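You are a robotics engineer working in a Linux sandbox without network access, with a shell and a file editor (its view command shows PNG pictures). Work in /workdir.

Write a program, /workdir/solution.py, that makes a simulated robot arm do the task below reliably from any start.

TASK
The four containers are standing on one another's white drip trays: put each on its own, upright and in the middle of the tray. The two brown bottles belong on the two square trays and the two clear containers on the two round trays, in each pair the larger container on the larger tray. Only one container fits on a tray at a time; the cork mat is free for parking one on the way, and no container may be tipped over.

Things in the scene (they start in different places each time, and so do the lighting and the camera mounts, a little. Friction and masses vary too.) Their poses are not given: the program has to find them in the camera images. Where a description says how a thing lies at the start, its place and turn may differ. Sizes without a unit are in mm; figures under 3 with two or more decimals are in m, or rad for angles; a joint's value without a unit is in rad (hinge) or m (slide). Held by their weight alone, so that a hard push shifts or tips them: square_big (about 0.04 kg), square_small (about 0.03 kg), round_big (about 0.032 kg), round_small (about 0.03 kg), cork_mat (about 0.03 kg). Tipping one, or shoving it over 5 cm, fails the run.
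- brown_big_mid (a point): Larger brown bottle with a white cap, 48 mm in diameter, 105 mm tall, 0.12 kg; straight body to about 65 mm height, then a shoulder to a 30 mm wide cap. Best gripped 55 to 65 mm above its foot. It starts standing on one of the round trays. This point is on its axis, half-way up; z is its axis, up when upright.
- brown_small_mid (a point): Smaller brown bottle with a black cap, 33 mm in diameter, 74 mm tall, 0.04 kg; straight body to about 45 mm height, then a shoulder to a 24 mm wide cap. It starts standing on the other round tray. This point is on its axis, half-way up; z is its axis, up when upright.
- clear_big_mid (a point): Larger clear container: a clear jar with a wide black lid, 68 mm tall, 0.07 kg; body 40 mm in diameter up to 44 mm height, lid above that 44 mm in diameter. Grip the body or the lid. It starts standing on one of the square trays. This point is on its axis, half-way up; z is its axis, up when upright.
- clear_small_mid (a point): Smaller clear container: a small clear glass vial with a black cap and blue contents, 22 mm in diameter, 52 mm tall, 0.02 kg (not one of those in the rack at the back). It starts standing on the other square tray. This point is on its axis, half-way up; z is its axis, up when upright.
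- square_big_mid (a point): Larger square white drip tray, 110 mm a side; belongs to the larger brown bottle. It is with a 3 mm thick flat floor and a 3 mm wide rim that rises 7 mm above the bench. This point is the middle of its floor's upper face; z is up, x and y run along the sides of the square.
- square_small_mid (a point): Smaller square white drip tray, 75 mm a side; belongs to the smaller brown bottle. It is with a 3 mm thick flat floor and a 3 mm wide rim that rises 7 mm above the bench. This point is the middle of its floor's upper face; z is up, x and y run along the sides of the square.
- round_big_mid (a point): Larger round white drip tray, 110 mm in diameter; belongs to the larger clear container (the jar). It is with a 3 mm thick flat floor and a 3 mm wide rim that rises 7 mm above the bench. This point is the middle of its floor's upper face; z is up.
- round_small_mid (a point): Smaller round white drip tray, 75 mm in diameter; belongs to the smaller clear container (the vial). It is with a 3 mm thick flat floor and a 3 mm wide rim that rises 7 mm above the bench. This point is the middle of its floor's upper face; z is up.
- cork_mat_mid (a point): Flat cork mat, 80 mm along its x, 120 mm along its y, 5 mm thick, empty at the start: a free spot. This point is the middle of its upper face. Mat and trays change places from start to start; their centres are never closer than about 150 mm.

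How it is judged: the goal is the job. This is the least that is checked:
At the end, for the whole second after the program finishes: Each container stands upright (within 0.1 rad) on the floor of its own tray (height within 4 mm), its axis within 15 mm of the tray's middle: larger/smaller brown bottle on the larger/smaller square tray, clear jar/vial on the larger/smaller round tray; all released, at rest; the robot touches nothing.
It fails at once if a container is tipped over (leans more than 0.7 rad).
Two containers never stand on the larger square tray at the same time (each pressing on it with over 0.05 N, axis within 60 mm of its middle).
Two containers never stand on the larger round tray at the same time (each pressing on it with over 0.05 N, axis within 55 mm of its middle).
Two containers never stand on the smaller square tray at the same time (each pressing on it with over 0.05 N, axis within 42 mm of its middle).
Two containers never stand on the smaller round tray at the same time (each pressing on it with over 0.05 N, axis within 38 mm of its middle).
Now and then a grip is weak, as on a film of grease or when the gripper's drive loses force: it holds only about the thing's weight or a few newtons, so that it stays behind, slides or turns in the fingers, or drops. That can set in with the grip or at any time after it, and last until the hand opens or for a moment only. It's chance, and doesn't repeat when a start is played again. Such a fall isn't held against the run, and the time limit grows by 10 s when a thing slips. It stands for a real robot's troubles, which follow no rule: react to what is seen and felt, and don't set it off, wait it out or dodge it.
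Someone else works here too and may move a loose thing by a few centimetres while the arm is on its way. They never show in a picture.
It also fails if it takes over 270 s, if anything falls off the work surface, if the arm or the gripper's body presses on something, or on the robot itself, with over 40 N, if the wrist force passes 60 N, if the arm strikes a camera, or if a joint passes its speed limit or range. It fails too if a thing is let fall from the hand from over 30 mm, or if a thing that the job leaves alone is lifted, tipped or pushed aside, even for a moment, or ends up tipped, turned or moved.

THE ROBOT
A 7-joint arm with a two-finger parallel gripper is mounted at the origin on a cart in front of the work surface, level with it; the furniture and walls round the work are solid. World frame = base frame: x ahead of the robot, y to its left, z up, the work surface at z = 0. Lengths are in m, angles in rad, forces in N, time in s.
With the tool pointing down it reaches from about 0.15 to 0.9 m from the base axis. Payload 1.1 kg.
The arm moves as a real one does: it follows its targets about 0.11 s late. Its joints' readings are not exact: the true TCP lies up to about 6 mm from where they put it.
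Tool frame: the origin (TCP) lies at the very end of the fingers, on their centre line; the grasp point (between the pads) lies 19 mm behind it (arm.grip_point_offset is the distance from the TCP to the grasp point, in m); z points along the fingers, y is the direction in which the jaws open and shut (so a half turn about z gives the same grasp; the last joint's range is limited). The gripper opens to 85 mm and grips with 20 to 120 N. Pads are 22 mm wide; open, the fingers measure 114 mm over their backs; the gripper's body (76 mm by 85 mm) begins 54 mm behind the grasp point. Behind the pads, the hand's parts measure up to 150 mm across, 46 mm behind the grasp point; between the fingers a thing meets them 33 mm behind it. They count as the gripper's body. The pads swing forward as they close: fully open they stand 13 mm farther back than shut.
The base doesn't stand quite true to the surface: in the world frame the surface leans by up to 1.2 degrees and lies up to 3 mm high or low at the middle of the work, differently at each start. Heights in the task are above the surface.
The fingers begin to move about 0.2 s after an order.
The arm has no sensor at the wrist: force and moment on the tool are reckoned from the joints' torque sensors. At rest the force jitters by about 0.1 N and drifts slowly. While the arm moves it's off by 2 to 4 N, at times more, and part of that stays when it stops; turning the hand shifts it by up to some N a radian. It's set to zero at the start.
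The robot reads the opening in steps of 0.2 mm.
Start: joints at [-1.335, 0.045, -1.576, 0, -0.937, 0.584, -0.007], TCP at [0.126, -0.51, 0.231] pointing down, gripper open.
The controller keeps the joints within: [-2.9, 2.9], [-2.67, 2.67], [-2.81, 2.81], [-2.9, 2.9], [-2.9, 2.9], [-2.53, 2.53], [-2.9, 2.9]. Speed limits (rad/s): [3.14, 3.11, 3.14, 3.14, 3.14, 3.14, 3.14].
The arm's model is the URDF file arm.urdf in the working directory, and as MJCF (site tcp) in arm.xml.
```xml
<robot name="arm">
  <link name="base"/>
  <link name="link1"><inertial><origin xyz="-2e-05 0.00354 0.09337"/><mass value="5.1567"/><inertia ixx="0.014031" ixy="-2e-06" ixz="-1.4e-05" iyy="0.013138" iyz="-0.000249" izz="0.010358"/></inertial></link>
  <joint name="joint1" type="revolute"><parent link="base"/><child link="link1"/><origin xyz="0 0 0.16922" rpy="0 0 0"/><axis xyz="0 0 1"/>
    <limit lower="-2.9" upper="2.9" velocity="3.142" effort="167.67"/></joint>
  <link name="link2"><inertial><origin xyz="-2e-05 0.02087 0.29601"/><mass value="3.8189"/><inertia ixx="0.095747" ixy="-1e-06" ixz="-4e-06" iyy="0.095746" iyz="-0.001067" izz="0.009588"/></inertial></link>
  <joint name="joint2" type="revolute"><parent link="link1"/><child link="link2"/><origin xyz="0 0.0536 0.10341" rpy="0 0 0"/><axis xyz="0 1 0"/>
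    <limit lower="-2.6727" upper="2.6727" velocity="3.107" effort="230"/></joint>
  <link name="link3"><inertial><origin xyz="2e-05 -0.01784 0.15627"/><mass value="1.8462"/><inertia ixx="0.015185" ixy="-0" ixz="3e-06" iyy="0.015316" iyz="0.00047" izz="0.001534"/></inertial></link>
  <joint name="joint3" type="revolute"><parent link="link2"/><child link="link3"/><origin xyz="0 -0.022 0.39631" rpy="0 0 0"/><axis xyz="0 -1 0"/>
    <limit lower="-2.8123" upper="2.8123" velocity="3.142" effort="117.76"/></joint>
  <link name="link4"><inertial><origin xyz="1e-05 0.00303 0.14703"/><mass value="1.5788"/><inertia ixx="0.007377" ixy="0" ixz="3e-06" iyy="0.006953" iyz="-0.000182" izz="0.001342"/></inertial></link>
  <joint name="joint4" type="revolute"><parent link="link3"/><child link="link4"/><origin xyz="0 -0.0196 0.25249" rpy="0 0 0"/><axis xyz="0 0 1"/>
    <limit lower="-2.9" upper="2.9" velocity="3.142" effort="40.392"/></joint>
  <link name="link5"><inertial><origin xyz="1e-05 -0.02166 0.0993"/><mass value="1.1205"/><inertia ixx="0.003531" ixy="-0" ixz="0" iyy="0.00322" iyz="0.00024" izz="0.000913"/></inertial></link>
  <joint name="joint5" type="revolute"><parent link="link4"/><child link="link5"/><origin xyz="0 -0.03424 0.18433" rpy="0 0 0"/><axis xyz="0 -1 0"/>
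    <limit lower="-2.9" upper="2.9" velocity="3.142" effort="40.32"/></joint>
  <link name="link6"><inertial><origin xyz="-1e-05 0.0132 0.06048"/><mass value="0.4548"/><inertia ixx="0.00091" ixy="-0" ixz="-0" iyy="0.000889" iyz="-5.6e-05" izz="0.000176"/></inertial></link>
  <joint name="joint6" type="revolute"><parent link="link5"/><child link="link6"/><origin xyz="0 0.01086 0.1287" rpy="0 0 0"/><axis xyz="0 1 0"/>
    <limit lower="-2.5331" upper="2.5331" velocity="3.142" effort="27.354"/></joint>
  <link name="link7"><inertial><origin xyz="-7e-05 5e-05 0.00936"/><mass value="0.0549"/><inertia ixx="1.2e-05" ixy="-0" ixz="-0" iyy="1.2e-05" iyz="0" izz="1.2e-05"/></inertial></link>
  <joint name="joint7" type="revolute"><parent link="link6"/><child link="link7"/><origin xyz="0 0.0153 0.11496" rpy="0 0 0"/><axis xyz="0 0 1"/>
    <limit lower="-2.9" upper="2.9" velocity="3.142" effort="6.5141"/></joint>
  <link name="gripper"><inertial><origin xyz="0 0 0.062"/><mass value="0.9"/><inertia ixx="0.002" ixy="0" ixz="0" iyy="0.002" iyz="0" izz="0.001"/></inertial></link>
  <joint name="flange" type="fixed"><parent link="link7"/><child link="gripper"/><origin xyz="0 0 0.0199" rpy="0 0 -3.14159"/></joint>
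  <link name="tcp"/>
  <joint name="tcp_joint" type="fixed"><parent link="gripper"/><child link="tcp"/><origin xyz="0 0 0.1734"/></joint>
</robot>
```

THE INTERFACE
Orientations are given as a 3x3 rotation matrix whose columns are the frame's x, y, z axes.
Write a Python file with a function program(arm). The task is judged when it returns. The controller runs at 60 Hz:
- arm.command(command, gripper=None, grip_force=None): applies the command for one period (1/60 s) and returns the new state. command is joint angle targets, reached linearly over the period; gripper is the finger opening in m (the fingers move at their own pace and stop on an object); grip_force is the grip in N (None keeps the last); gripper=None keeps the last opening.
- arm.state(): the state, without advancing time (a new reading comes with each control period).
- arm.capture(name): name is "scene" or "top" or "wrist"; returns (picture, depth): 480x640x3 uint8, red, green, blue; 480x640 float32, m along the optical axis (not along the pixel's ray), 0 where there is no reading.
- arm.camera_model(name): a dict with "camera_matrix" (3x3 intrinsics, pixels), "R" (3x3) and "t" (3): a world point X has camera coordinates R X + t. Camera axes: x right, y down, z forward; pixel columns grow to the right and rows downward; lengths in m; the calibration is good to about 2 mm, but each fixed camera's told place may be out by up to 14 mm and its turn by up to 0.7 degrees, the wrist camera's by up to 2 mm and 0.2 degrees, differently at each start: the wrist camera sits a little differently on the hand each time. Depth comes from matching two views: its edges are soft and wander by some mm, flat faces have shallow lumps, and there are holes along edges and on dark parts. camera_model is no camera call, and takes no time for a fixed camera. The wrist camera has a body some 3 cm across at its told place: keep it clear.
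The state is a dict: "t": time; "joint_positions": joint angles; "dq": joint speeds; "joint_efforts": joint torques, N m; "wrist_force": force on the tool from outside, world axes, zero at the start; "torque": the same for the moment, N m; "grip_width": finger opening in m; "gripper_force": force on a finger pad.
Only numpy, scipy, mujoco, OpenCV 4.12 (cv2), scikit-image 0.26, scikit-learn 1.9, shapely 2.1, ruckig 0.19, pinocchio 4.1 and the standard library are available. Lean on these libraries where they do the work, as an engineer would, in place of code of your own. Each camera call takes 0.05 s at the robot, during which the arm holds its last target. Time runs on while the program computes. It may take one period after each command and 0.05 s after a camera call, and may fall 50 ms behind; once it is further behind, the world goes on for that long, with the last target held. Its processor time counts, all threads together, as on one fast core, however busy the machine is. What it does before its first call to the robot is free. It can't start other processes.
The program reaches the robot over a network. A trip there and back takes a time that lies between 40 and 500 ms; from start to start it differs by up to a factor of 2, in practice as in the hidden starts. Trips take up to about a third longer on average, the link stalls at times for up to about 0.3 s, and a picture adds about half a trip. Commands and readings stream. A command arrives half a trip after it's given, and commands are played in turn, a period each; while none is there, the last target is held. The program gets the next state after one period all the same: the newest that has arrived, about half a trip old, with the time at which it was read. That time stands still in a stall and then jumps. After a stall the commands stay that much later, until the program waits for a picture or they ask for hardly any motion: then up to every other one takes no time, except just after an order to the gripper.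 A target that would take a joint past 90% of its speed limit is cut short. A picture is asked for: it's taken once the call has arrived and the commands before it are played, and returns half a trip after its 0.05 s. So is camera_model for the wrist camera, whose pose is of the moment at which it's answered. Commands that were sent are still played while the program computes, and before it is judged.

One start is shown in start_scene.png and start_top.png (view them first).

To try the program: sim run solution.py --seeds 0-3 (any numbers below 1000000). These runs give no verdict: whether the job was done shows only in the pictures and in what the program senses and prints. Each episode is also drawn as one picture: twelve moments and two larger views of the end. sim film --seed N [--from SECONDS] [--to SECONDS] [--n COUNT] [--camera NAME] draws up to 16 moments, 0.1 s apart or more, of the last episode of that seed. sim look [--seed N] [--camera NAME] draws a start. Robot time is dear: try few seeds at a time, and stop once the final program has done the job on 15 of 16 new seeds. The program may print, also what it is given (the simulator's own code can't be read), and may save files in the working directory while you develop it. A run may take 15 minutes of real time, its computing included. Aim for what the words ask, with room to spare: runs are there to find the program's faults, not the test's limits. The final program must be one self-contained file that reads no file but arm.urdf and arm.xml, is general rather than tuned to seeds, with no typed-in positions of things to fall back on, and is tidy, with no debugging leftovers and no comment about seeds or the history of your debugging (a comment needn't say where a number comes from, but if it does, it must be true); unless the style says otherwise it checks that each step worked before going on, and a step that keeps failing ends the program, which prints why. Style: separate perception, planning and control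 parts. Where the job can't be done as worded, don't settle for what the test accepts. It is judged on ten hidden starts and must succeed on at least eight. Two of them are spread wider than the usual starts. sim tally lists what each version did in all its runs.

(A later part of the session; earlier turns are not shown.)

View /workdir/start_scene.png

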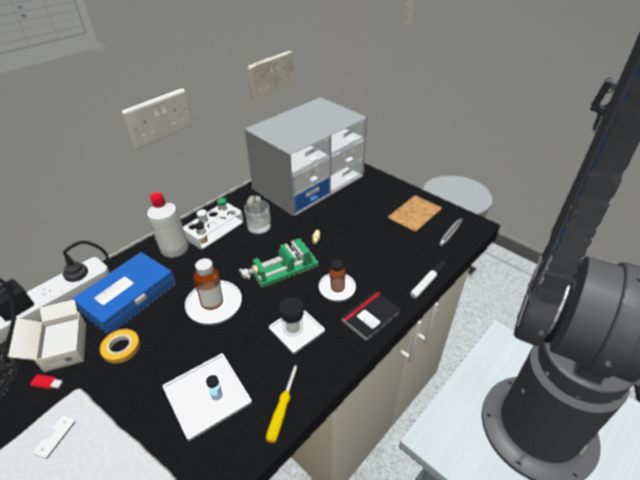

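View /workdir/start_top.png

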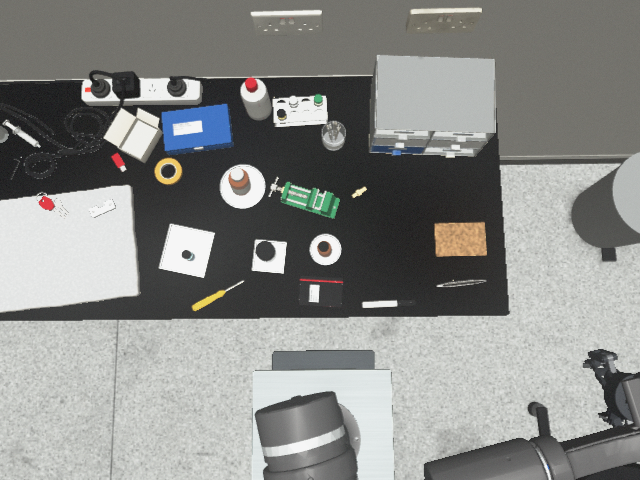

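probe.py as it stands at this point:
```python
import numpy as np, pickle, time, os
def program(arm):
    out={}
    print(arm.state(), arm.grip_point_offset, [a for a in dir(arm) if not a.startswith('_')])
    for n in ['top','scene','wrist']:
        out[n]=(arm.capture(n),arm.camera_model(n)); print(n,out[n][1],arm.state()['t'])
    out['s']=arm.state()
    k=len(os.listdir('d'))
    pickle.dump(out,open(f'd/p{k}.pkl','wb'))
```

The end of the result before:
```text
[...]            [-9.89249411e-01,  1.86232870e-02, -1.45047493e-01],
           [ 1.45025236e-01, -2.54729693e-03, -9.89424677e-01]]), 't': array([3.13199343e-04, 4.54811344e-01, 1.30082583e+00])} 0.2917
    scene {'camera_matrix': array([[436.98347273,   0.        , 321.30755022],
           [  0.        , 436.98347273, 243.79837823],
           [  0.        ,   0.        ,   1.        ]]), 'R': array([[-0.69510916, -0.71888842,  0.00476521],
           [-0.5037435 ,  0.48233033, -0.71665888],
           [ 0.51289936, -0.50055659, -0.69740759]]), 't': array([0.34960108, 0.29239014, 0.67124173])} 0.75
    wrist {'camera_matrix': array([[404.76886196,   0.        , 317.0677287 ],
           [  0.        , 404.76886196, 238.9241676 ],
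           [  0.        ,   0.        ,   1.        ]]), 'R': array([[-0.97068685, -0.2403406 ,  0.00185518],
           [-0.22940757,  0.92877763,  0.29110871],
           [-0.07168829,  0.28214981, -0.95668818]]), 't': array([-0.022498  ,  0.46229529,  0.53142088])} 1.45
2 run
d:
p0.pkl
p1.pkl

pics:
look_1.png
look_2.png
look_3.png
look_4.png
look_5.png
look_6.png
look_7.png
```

```bash
cd /workdir; cat > an.py <<'E'
import pickle,numpy as np,cv2,mujoco
np.set_printoptions(precision=4,suppress=True)
m=mujoco.MjModel.from_xml_path('arm.xml');d=mujoco.MjData(m)
def cloud(dep,c):
    K=c['camera_matrix'];v,u=np.mgrid[:480,:640]
    P=np.dstack([(u-K[0,2])/K[0,0]*dep,(v-K[1,2])/K[1,1]*dep,dep])
    return (P-c['t'])@c['R']
rows=[]
for k in (0,1):
    o=pickle.load(open(f'd/p{k}.pkl','rb'))
    d.qpos[:]=o['s']['joint_positions'];mujoco.mj_kinematics(m,d)
    R=d.site_xmat[0].reshape(3,3);p=d.site_xpos[0]
    print(p,R)
    for n in ['top','scene','wrist']:
        c=o[n][1];print(n,-c['R'].T@c['t'])
    c=o['wrist'][1];print('cam in tool',R.T@(-c['R'].T@c['t']-p),R.T@c['R'].T)
    r=[]
    for n in ['top','scene']:
        (im,dep),c=o[n];P=cloud(dep,c)
        z=np.clip((P[...,2]+.03)/.16,0,1);v=cv2.applyColorMap((z*255).astype('uint8'),cv2.COLORMAP_TURBO);v[dep==0]=0;r.append(v)
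    rows.append(np.hstack(r))
    (im,dep),c=o['top'];P=cloud(dep,c)
    for uv in [(430,100),(250,85),(300,198),(200,125),(500,310),(10,310),(300,78),(380,150),(490,150),(380,120)]: print(uv,P[uv[1],uv[0]])
cv2.imwrite('m.png',np.vstack(rows))
E
python an.py
```

View /workdir/m.png

```text
[ 0.1262 -0.5095  0.231 ] [[ 0.2404 -0.9707 -0.0001]
 [-0.9707 -0.2404  0.0007]
 [-0.0007 -0.0001 -1.    ]]
top [ 0.2613 -0.0048  1.353 ]
scene [0.046  0.4463 0.676 ]
wrist [ 0.1223 -0.5847  0.3739]
cam in tool [ 0.072   0.0218 -0.1429] [[-0.0001 -0.9569 -0.2905]
 [ 1.     -0.0006  0.0018]
 [-0.0019 -0.2905  0.9569]]
(430, 100) [ 0.7138 -0.2487  0.1629]
(250, 85) [0.7784 0.1409 0.1052]
(300, 198) [0.5304 0.0343 0.0469]
(200, 125) [0.7111 0.2661 0.036 ]
(500, 310) [ 0.2613 -0.0048  1.353 ]
(10, 310) [0.2904 0.6973 0.014 ]
(300, 78) [ 0.8414  0.0318 -0.009 ]
(380, 150) [ 0.6526 -0.1567  0.0024]
(490, 150) [ 0.2613 -0.0048  1.353 ]
(380, 120) [ 0.6702 -0.1404  0.167 ]
[ 0.1261 -0.5092  0.2306] [[ 0.2404 -0.9707 -0.0003]
 [-0.9707 -0.2404  0.0015]
 [-0.0015 -0.0001 -1.    ]]
top [ 0.2495 -0.0138  1.3631]
scene [0.0155 0.4173 0.6821]
wrist [ 0.1223 -0.5845  0.3734]
cam in tool [ 0.072   0.0218 -0.1429] [[-0.0001 -0.9569 -0.2905]
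 [ 1.     -0.0006  0.0018]
 [-0.0019 -0.2905  0.9569]]
(430, 100) [ 0.7591 -0.2428  0.1758]
(250, 85) [ 0.2495 -0.0138  1.3631]
(300, 198) [0.5807 0.0431 0.0258]
(200, 125) [0.7516 0.2783 0.0565]
(500, 310) [ 0.2495 -0.0138  1.3631]
(10, 310) [0.3208 0.697  0.0391]
(300, 78) [0.8766 0.0434 0.0392]
(380, 150) [ 0.6733 -0.1404  0.0981]
(490, 150) [ 0.6567 -0.3748  0.1434]
(380, 120) [ 0.7114 -0.1334  0.1835]
```

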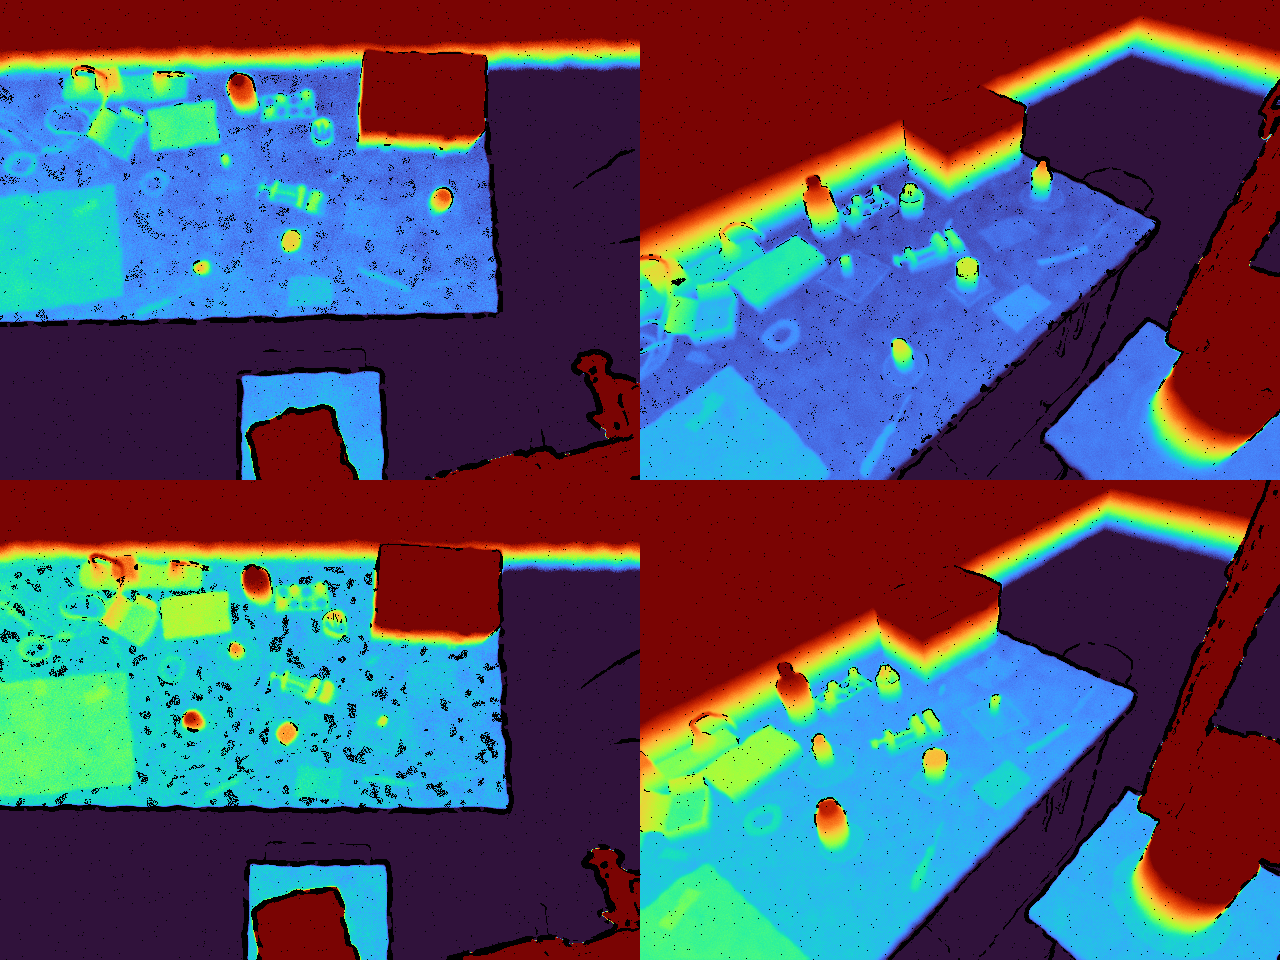

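```bash
cd /workdir; cat > probe.py <<'E'
import numpy as np, pickle, cv2, mujoco
from scipy import ndimage
m=mujoco.MjModel.from_xml_path('arm.xml');d=mujoco.MjData(m)
def fk(q):
    d.qpos[:]=q;mujoco.mj_kinematics(m,d);mujoco.mj_comPos(m,d);return d.site_xpos[0].copy(),d.site_xmat[0].reshape(3,3).copy()
def ik(p,yaw,q):
    c,s=np.cos(yaw),np.sin(yaw);R=np.array([[c,s,0],[s,-c,0],[0,0,-1]]);q=q.copy()
    for _ in range(4):
        pp,RR=fk(q);J=np.zeros((7,7));mujoco.mj_jacSite(m,d,J[:3],J[3:6],0);J[6,5]=1
        e=np.r_[p-pp,cv2.Rodrigues(R@RR.T)[0].ravel(),0.584-q[5]];q+=np.linalg.solve(J,e)
    return q
def cloud(dep,c):
    K=c['camera_matrix'];v,u=np.mgrid[:480,:640]
    P=np.dstack([(u-K[0,2])/K[0,0]*dep,(v-K[1,2])/K[1,1]*dep,dep])
    P=(P-c['t'])@c['R'];P[dep==0]=np.nan;return P
def plane(im,P):
    k=(im.max(2)<70)&(abs(P[...,2])<.04)&(P[...,0]>.3);X=P[k][::5];w=np.ones(len(X),bool)
    for t in (.015,.008,.004,.003):
        A=np.c_[X[:,:2],np.ones(len(X))];co=np.linalg.lstsq(A[w],X[w,2],rcond=None)[0];w=abs(A@co-X[:,2])<t
    return co
def program(arm):
    S=dict(q=arm.state()['joint_positions'].copy());p,R=fk(S['q']);S['p']=np.r_[p,np.arctan2(R[1,0],R[0,0])]
    out={};log=[];tag=['']
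    def cmd(**k):
        s=arm.command(S['q'],**k);log.append((tag[0],S['p'].copy(),fk(s['joint_positions'])[0],s));return s
    def go(p,T,lin=False):
        a=S['p'];p=np.array(p)
        for u in np.linspace(0,1,int(T*60))[1:]:
            S['p']=a+(p-a)*(u if lin else u**3*(10-15*u+6*u*u));S['q']=ik(S['p'][:3],S['p'][3],S['q']);cmd()
    def wait(T,**k):
        for _ in range(int(T*60)):cmd(**k)
    def cap(key,n='wrist'):
        wait(.3);im,dep=arm.capture(n);s=arm.state();c=arm.camera_model(n);out[key]=(im,dep,c,s,S['p'].copy());return im,cloud(dep,c)
    im,P=cap('top','top');co=plane(im,P);h=P[...,2]-P[...,:2]@co[:2]-co[2]
    white=(im.min(2)>170)&(h<.015)&(h>-.015)
    lab,n=ndimage.label((h>.03)&(h<.12)&(P[...,0]>.3)&(P[...,0]<.66));T=[]
    for i in range(1,n+1):
        b=lab==i
        if not 20<b.sum()<700:continue
        ring=ndimage.binary_dilation(b,iterations=7)&~ndimage.binary_dilation(b,iterations=3)
        if white[ring].mean()>.35:T.append((np.nanmedian(P[b],0)[:2],h[b].max(),b.sum()))
    T.sort(key=lambda t:t[0][1]);print(T)
    go(S['p']+[0,0,.12,0],1)
    for y in (-.25,0.02,.28):
        go([.44,y,.35,0],2);cap(f'survey{y}')
    for j,(xy,hh,n) in enumerate(T[::-1]):
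        go([*xy,.2,0],2);im,P=cap(f'{j}a');co=plane(im,P);h=P[...,2]-P[...,:2]@co[:2]-co[2]
        near=(np.linalg.norm(P[...,:2]-xy,axis=2)<.05)&(h>.03)&(h<.13);top=np.percentile(h[near],90)
        xy=P[near&(h>top-.004)][:,:2].mean(0);z0=xy@co[:2]+co[2];print(j,xy,top,co,z0)
        H=min((.105,.074,.068,.052),key=lambda H:abs(H+.003-top));g={.105:.045,.074:.027,.068:.03,.052:.02}[H]
        go([*xy,z0+H+.025,0],1.2);cap(f'{j}b');z=z0+.003+g
        tag[0]=f'{j}down';go([*xy,z,0],1.5);cap(f'{j}c');tag[0]=f'{j}close';wait(2,gripper=0,grip_force=30);cap(f'{j}d')
        tag[0]=f'{j}lift';go([*xy,z+.02,0],1);wait(.7);cap(f'{j}e');cap(f'{j}scene','scene')
        tag[0]=f'{j}lower';go([*xy,z+.004,0],1);wait(.7);tag[0]=f'{j}touch';go([*xy,z-.0015,0],1.8,True);wait(.8)
        tag[0]=f'{j}open';wait(1.5,gripper=.085);tag[0]='';go([*xy,.2,0],1.5);cap(f'{j}f')
    cap('top2','top')
    pickle.dump((out,log),open(f'd/q{int(abs(T[0][0][1])*1e4)}.pkl','wb'))
E
sim run probe.py --seeds 2; ls d
```

```text
seed 2: stopped at 103.32 s: the program stopped with an error, or used up its computing time (103.32 s, 0.1 s of it while the program computed)
  peaks (forces smoothed over 0.04 s; joint_speed as a share of its limit): {'wrist_N': 13.64, 'joint_speed': 0.26}
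  printed:
    Traceback (most recent call last):
      File "/workdir/probe.py", line 57, in program
        pickle.dump((out,log),open(f'd/q{int(abs(T[0][0][1])*1e4)}.pkl','wb'))
        ~~~~~~~~~~~^^^^^^^^^^^^^^^^^^^^^^^^^^^^^^^^^^^^^^^^^^^^^^^^^^^^^^^^^^^
    OSError: [Errno 27] File too large
    [(array([ 0.5813435 , -0.32745395]), np.float64(0.0783428456933912), np.int64(189)), (array([ 0.44444828, -0.15708418]), np.float64(0.07731811036139696), np.int64(341)), (array([0.43504944, 0.08702837]), np.float64(0.11424765948927454), np.int64(467)), (array([0.44586457, 0.23042498]), np.float64(0.05681480795399065), np.int64(81))]
    0 [0.43028983 0.22301579] 0.05555503165380247 [-0.00661975  0.00339333  0.00180231] -0.00028933599982941603
    1 [0.42586298 0.08808428] 0.10790977452099572 [-0.00771186  0.00597636  0.00091615] -0.0018416254886589947
    2 [ 0.43066774 -0.16214447] 0.07167363947162653 [-8.38963155e-03  1.13727231e-02  3.19526613e-05] -0.005425215111641462
    3 [ 0.57333315 -0.33280394] 0.07651277538963454 [-0.0081003   0.01286334  0.00100673] -0.007918406675214413
seed 2 drawn, picture: /workdir/pics/film_3_2.png
1 run
p0.pkl
p1.pkl
q3274.pkl
```

```bash
cd /workdir; ls -la d
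```

View /workdir/pics/film_3_2.png

```text
total 78152
drwxr-xr-x 2 agent agent     4096 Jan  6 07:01 .
drwxr-xr-x 4 agent agent     4096 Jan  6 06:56 ..
-rw-r--r-- 1 agent agent  6453036 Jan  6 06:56 p0.pkl
-rw-r--r-- 1 agent agent  6453036 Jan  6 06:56 p1.pkl
-rw-r--r-- 1 agent agent 67108864 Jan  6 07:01 q3274.pkl
```

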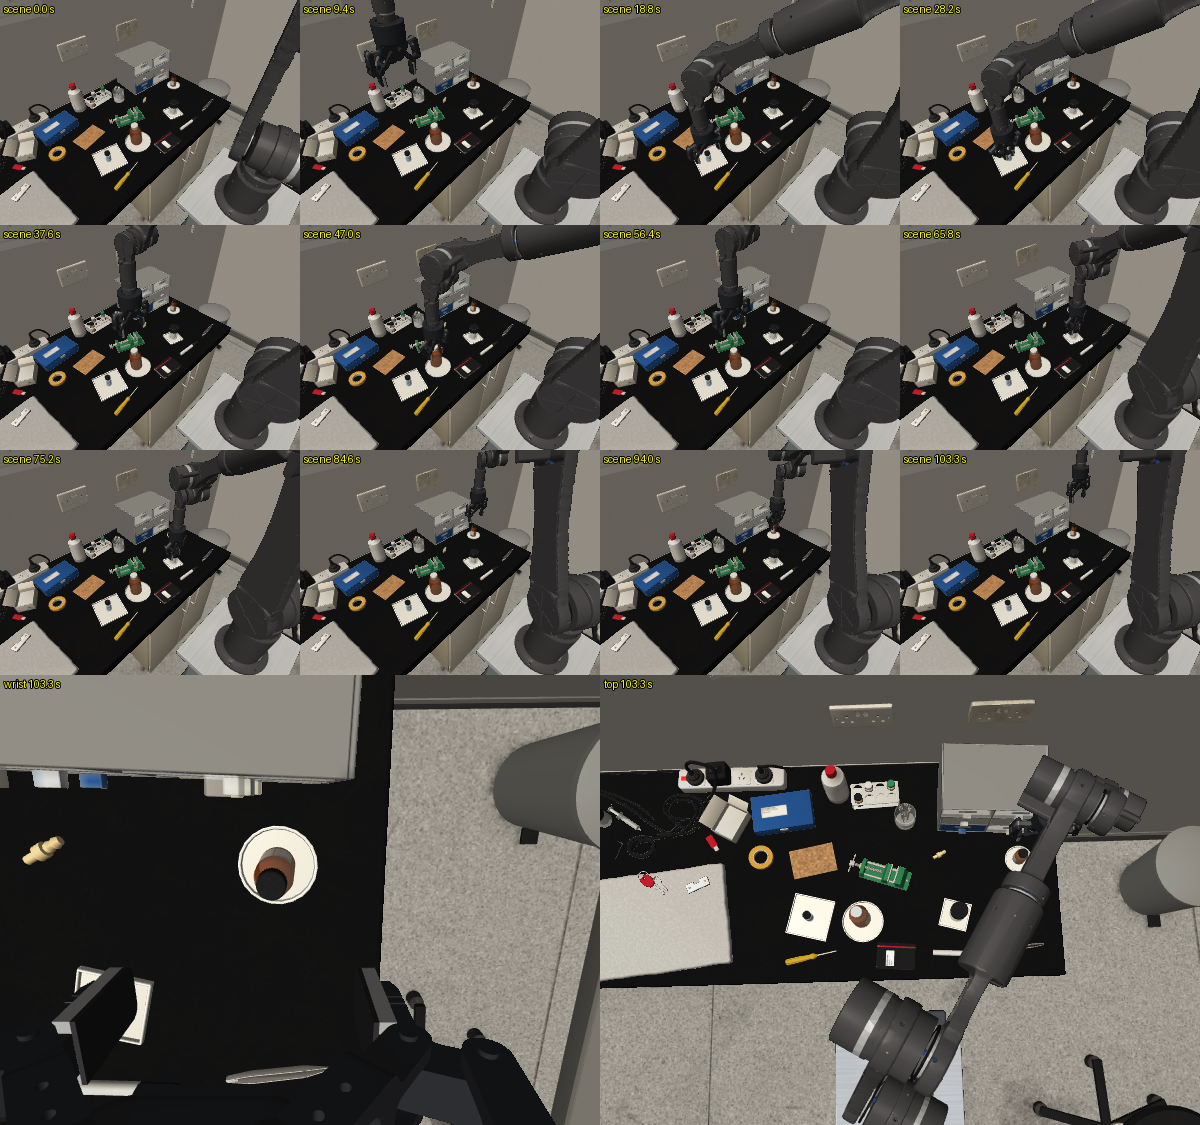

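```bash
cd /workdir; cat > salv.py <<'E'
import pickle,numpy as np,cv2
u=pickle._Unpickler(open('d/q3274.pkl','rb'))
try:u.load()
except Exception as e:print(repr(e))
out={}
for st in u.metastack+[u.stack]:
    for a,b in zip(st,st[1:]):
        if isinstance(a,str) and isinstance(b,tuple) and len(b)==5: out[a]=b
print(list(out));pickle.dump(out,open('d/s2.pkl','wb'))
from probe import cloud
def tile(k):
    im,dep,c,s,p=out[k];P=cloud(dep,c);z=np.clip(np.nan_to_num(P[...,2]+.015)/.14,0,1);v=cv2.applyColorMap((z*255).astype('uint8'),cv2.COLORMAP_TURBO);v[dep==0]=0
    return np.vstack([im[...,::-1],v])
for j in range(4):
    ks=[f'{j}{x}' for x in 'abe' if f'{j}{x}' in out]
    cv2.imwrite(f'm{j}.png',np.hstack([tile(k) for k in ks]))
cv2.imwrite('m.png',np.hstack([tile(k) for k in out if k.startswith('sur')]))
for k,v in out.items():print(k,v[3]['t'],v[3]['grip_width'],v[3]['gripper_force'],v[3]['wrist_force'].round(2),v[1][v[1]>0].min())
E
python salv.py
```

View /workdir/m.png

View /workdir/m0.png

View /workdir/m1.png

View /workdir/m2.png

```text
EOFError()
['top', 'survey-0.25', 'survey0.02', 'survey0.28', '0a', '0b', '0c', '0d', '0e', '0scene', '0f', '1a', '1b', '1c', '1d', '1e', '1scene', '1f', '2a', '2b', '2c', '2d', '2e', '2scene', '2f', '3a', '3b', '3c', '3d', '3e', '3scene']
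top 0.6417 0.08534399999999999 0.0 [ 0.15 -0.07 -0.  ] 0.61444926
survey-0.25 4.5 0.08534399999999999 0.0 [0.66 1.36 1.23] 0.06419231
survey0.02 7.55 0.08534399999999999 0.0 [-1.55 -0.1   0.39] 0.064056076
survey0.28 10.6167 0.08534399999999999 0.0 [-0.03 -0.94 -1.01] 0.063656196
0a 13.7 0.08534399999999999 0.0 [-0.26  0.07  0.53] 0.06342346
0b 15.95 0.08534399999999999 0.0 [-1.21  1.62  1.1 ] 0.06417271
0c 18.5 0.08534399999999999 0.0 [0.23 1.54 1.89] 0.064169504
0d 21.5917 0.020496 32.36034311772528 [-0.47  0.69  5.59] 0.06576374
0e 24.3583 0.020496 31.847892121004406 [-0.96  0.45  0.3 ] 0.065088004
0scene 25.4333 0.020496 31.84897147166339 [-0.91 -0.34  0.03] 0.25814623
0f 33.4833 0.085008 0.0 [-1.24  0.01 -0.96] 0.063991494
1a 36.55 0.085008 0.0 [-1.45  1.54 -0.27] 0.06373684
1b 38.8083 0.085008 0.0 [-0.61  0.33  0.65] 0.064566724
1c 41.375 0.085008 0.0 [ 0.49  0.32 -0.17] 0.064610705
1d 44.4667 0.046368 29.829892462003045 [-1.49 -0.83 14.74] 0.06415712
1e 47.2167 0.046368 30.797202214962454 [ 0.7   0.18 -2.44] 0.06393636
1scene 48.3 0.046368 30.797679409588454 [ 0.66  0.   -2.18] 0.27087942
1f 56.35 0.085008 0.0 [-0.11  0.78 -1.21] 0.06401033
2a 59.4333 0.085008 0.0 [ 0.43  0.76 -0.03] 0.06353106
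2b 61.6917 0.085008 0.0 [0.96 0.52 0.69] 0.06377683
2c 64.2583 0.085008 0.0 [-0.16  0.43  0.52] 0.06383584
2d 67.325 0.042504 31.204625253376435 [-0.89  0.06  9.4 ] 0.064327605
2e 70.1083 0.042504 30.4980379762128 [-0.12 -0.52 -1.73] 0.0640421
2scene 71.175 0.042504 30.496856588870287 [ 0.07  0.06 -1.08] 0.22113517
2f 79.2167 0.085008 0.0 [-0.13  1.4  -0.7 ] 0.064269796
3a 82.3 0.085008 0.0 [-0.28  0.32 -1.19] 0.06350467
3b 84.5833 0.085008 0.0 [-0.33  0.65 -0.22] 0.058590528
3c 87.1333 0.085008 0.0 [ 0.43  1.41 -0.03] 0.05000002
3d 90.225 0.031416 29.743156917393208 [-0.79  1.7   6.28] 0.05000001
3e 92.9917 0.031416 29.751780366059393 [ 0.41  1.11 -1.79] 0.050000027
3scene 94.0667 0.031416 29.75242172833532 [ 0.42  1.13 -1.95] 0.34053123
```

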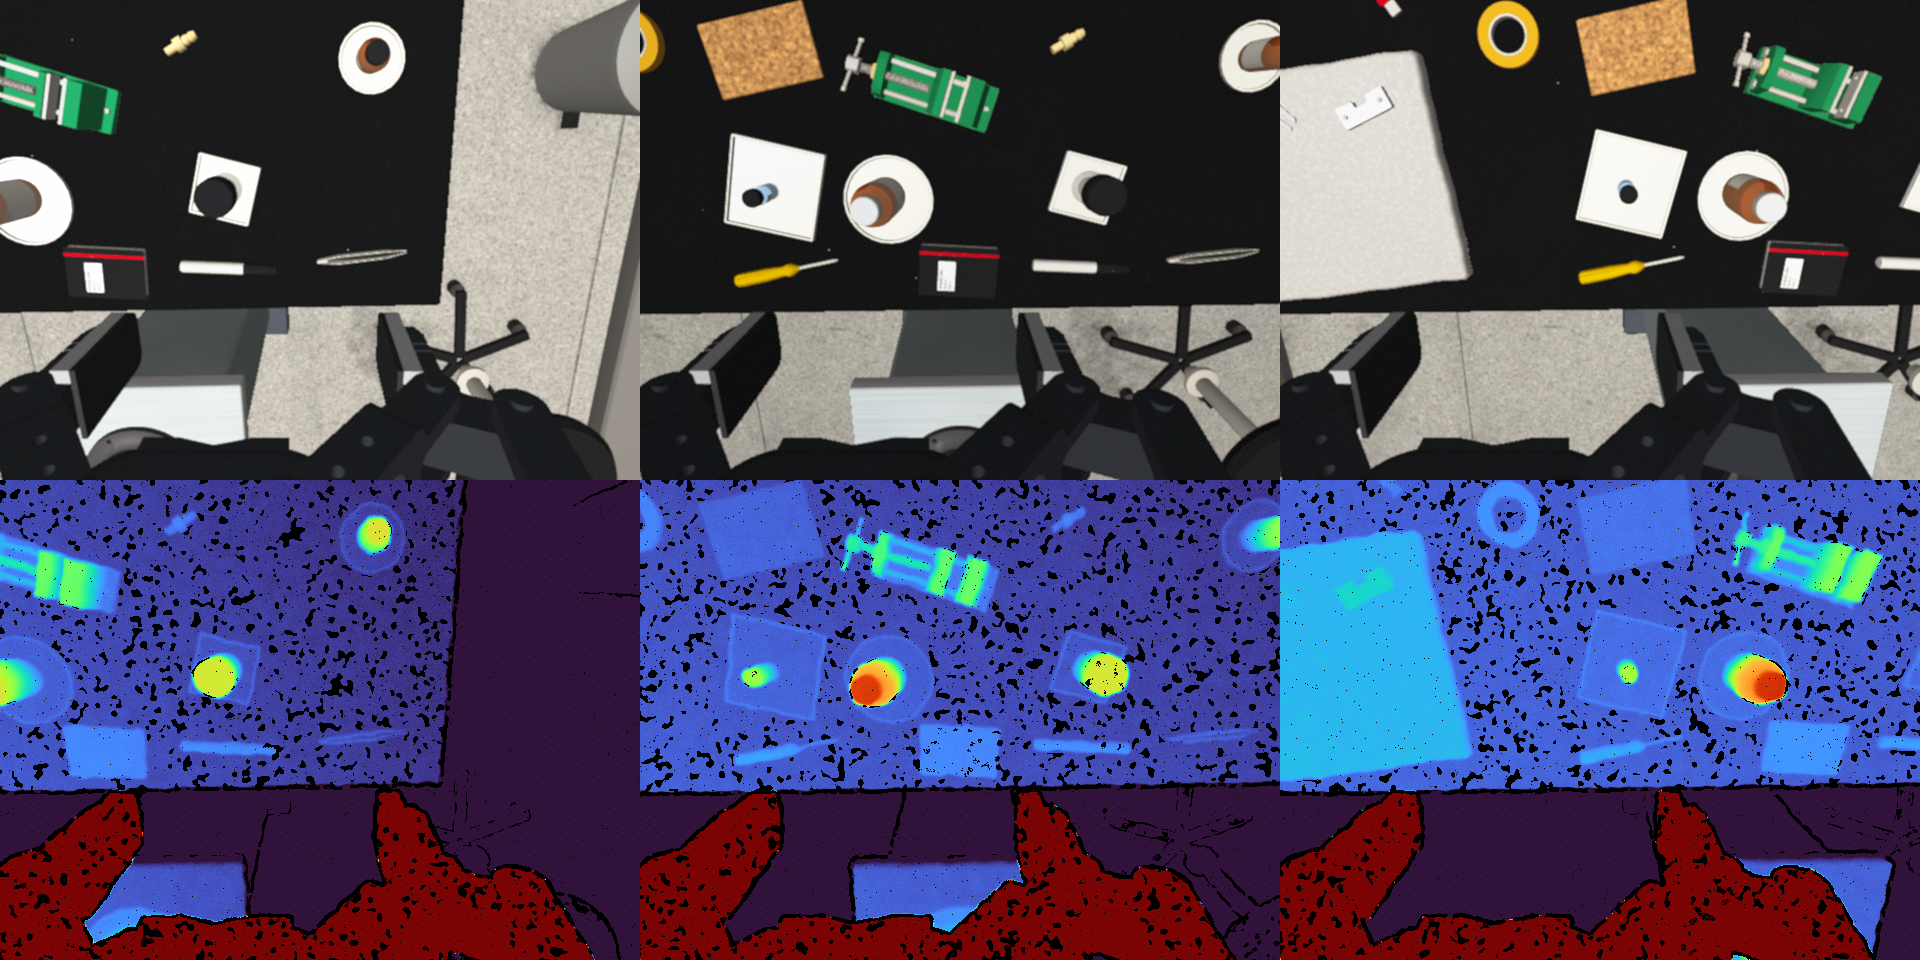

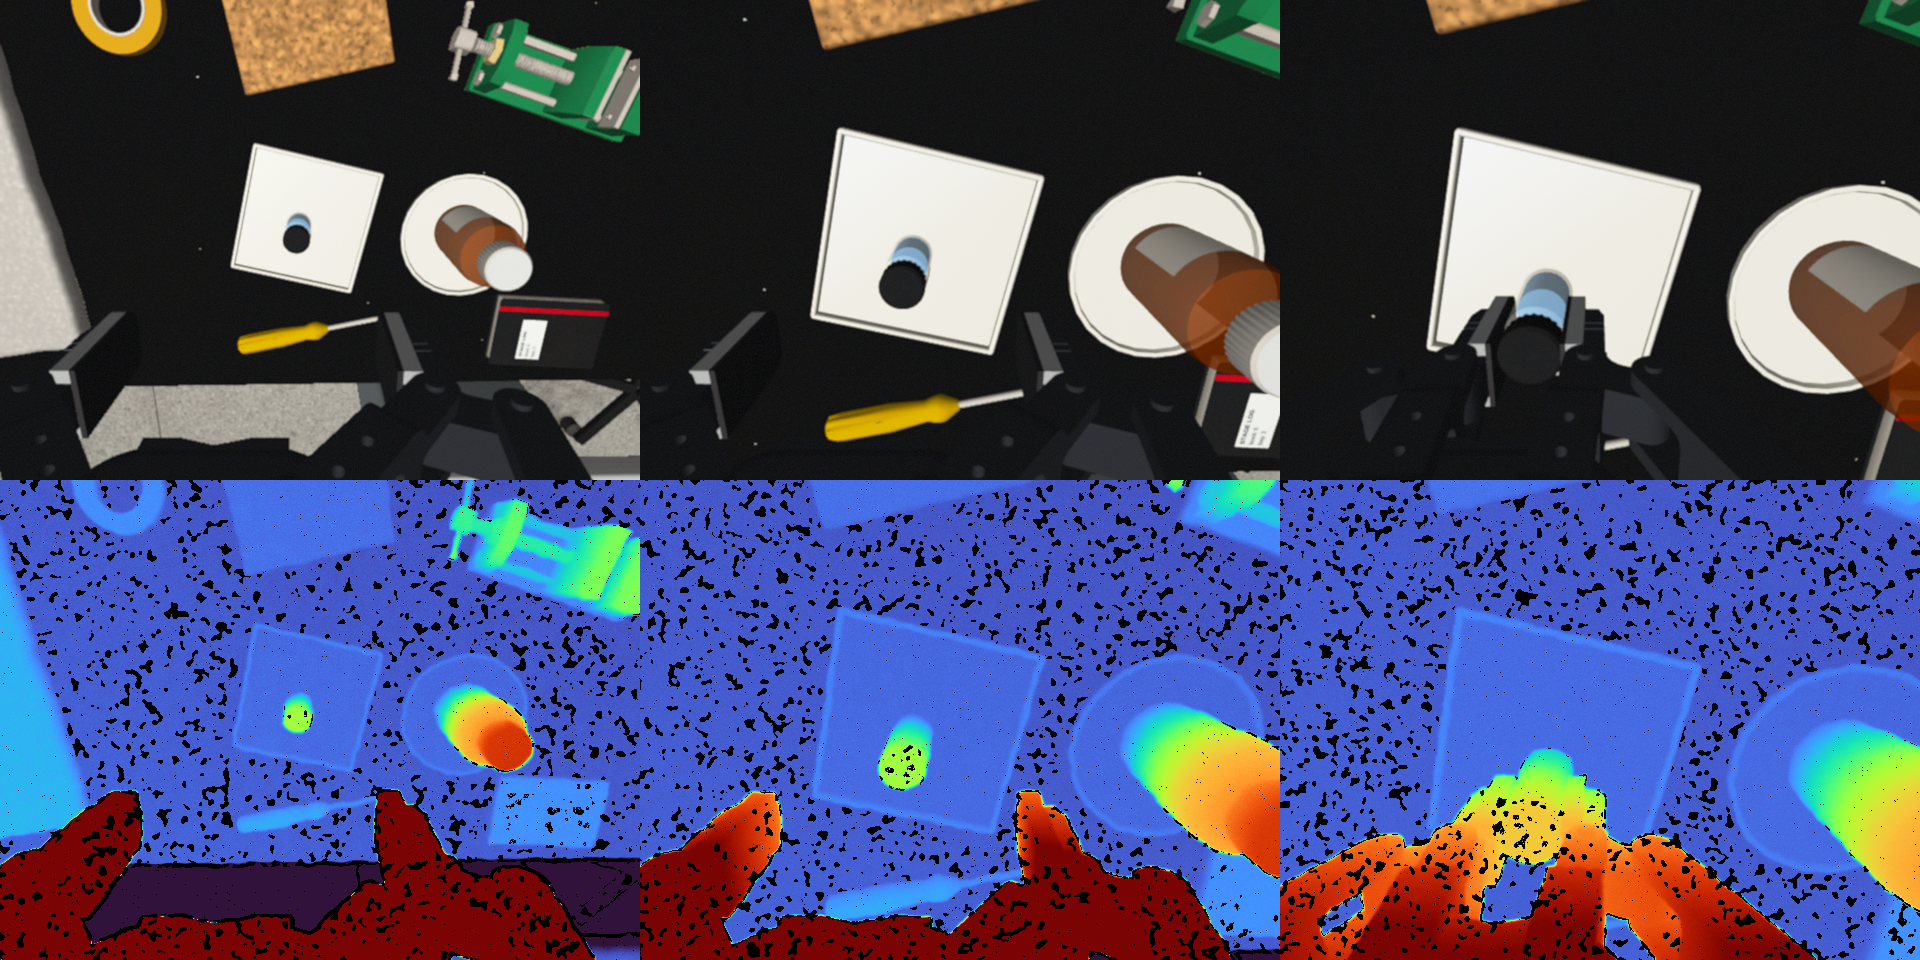

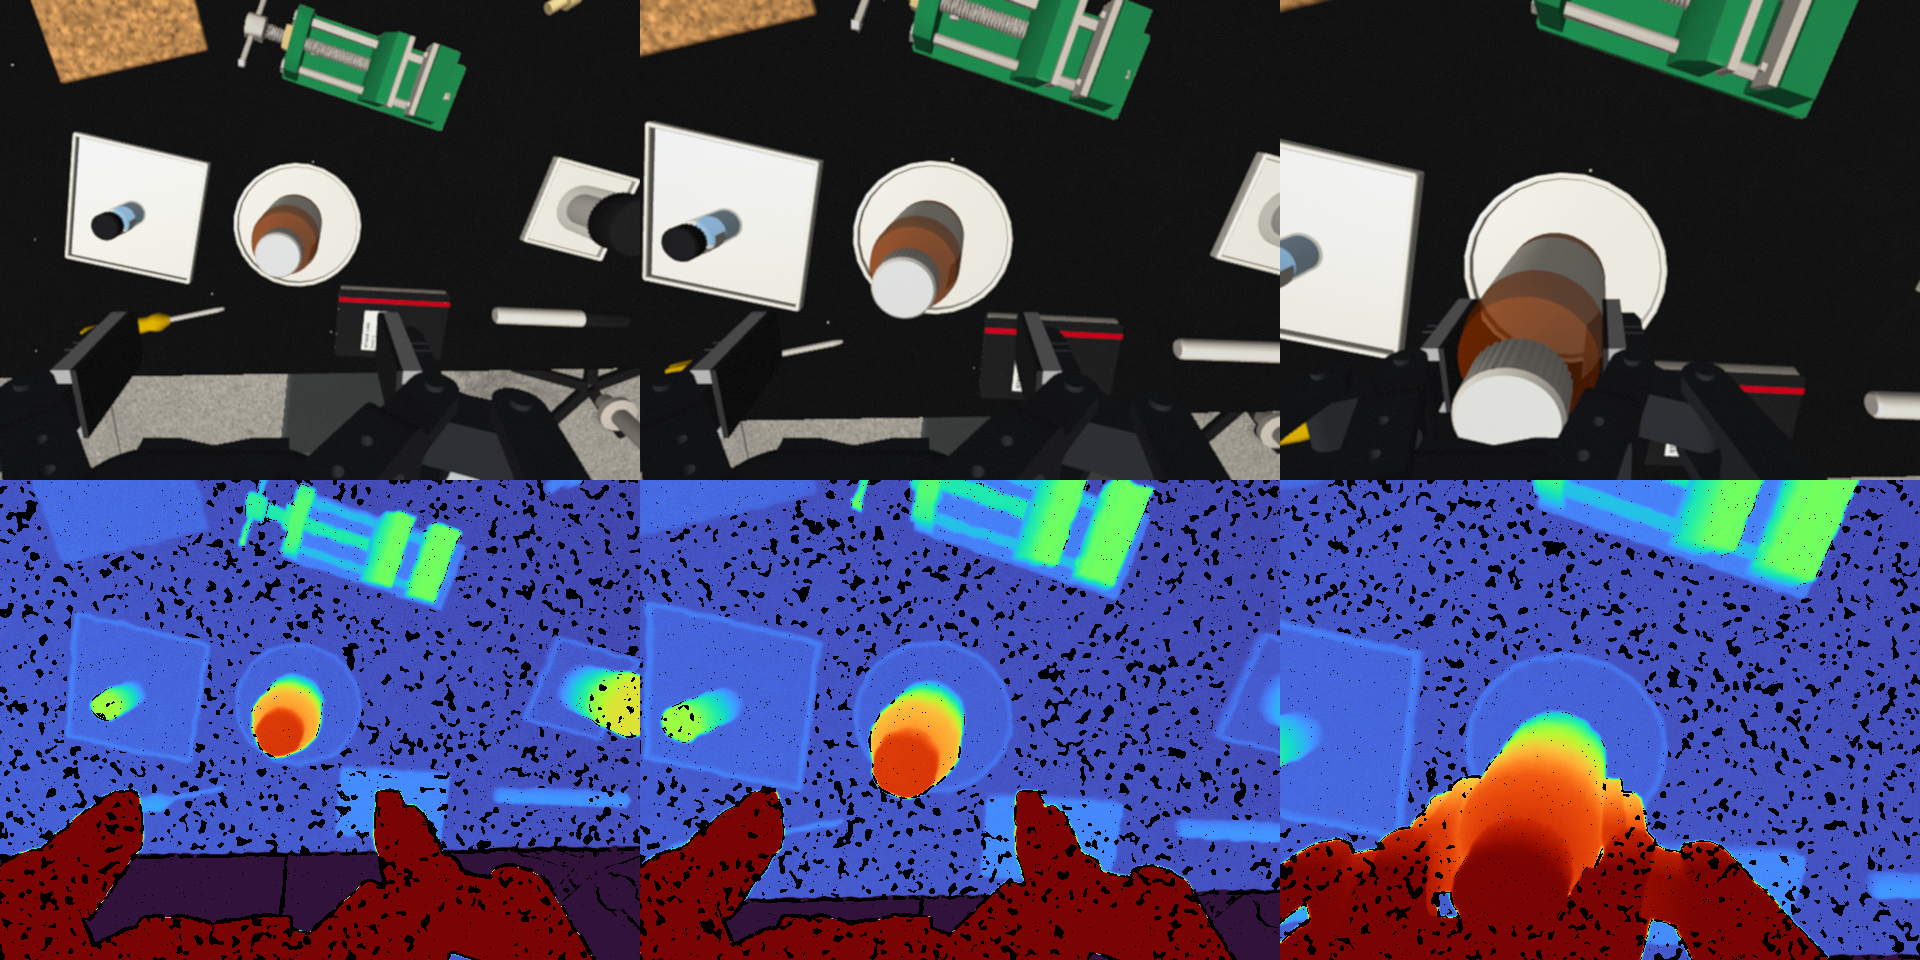

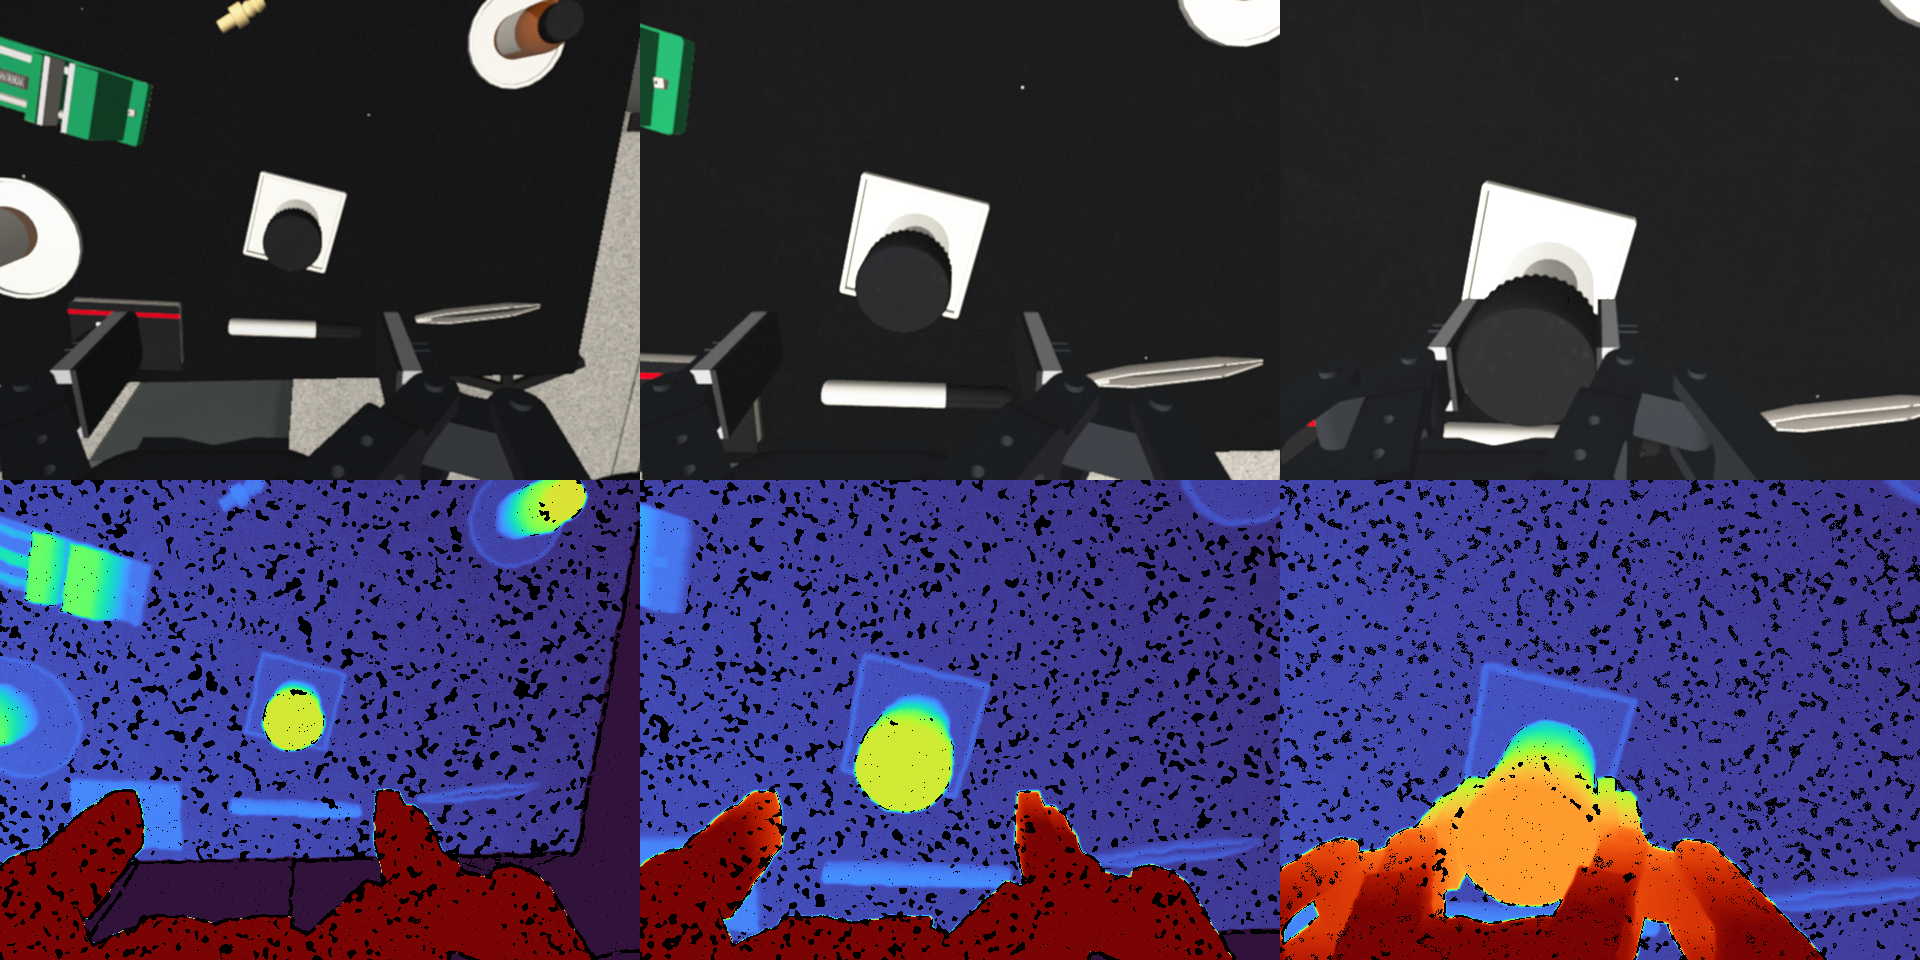

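```bash
cd /workdir; cat > an.py <<'E'
import pickle,numpy as np,cv2
from probe import *
np.set_printoptions(precision=4,suppress=True)
out=pickle.load(open('d/s2.pkl','rb'))
rows=[]
for keys in (['0c','0e','1e','2e','3e'],):
  r1=[];r2=[]
  for k in keys:
    im,dep,c,s,p=out[k];P=cloud(dep,c);pp,R=fk(s['joint_positions']);T=((P-pp)@R).reshape(-1,3);T=T[np.isfinite(T[:,0])]*1000
    print(k,(pp-p[:3])*1000)
    for r,sel,ax in((r1,abs(T[:,1])<6,0),(r2,abs(T[:,0])<45,1)):
        I=np.full((420,480,3),255,'uint8')
        for g in range(-80,81,10):
            cv2.line(I,(240+3*g,0),(240+3*g,420),(220,220,220) if g else (0,0,255));cv2.line(I,(0,270+3*g),(480,270+3*g),(220,220,220) if g else (0,0,255))
        Q=T[sel];u=(240+3*Q[:,ax]).astype(int);v=(270+3*Q[:,2]).astype(int);ok=(u>=0)&(u<480)&(v>=0)&(v<420);I[v[ok],u[ok]]=0;r.append(I)
cv2.imwrite('m.png',np.vstack([np.hstack(r1[1:]),np.hstack([r2[0],r2[1],r2[2],r2[4]])]))
I=cv2.imread('pics/look_6.png')[130:300,140:330];cv2.imwrite('m0.png',cv2.resize(I,None,fx=4,fy=4))
E
python an.py
```

View /workdir/m.png

View /workdir/m0.png

```text
0c [ 0.1669 -0.0251  0.1317]
0e [-0.043   0.0372 -0.0617]
1e [-0.0661  0.0552 -0.058 ]
2e [-0.193   0.1127 -0.0575]
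3e [0.0578 0.0848 0.1705]
```

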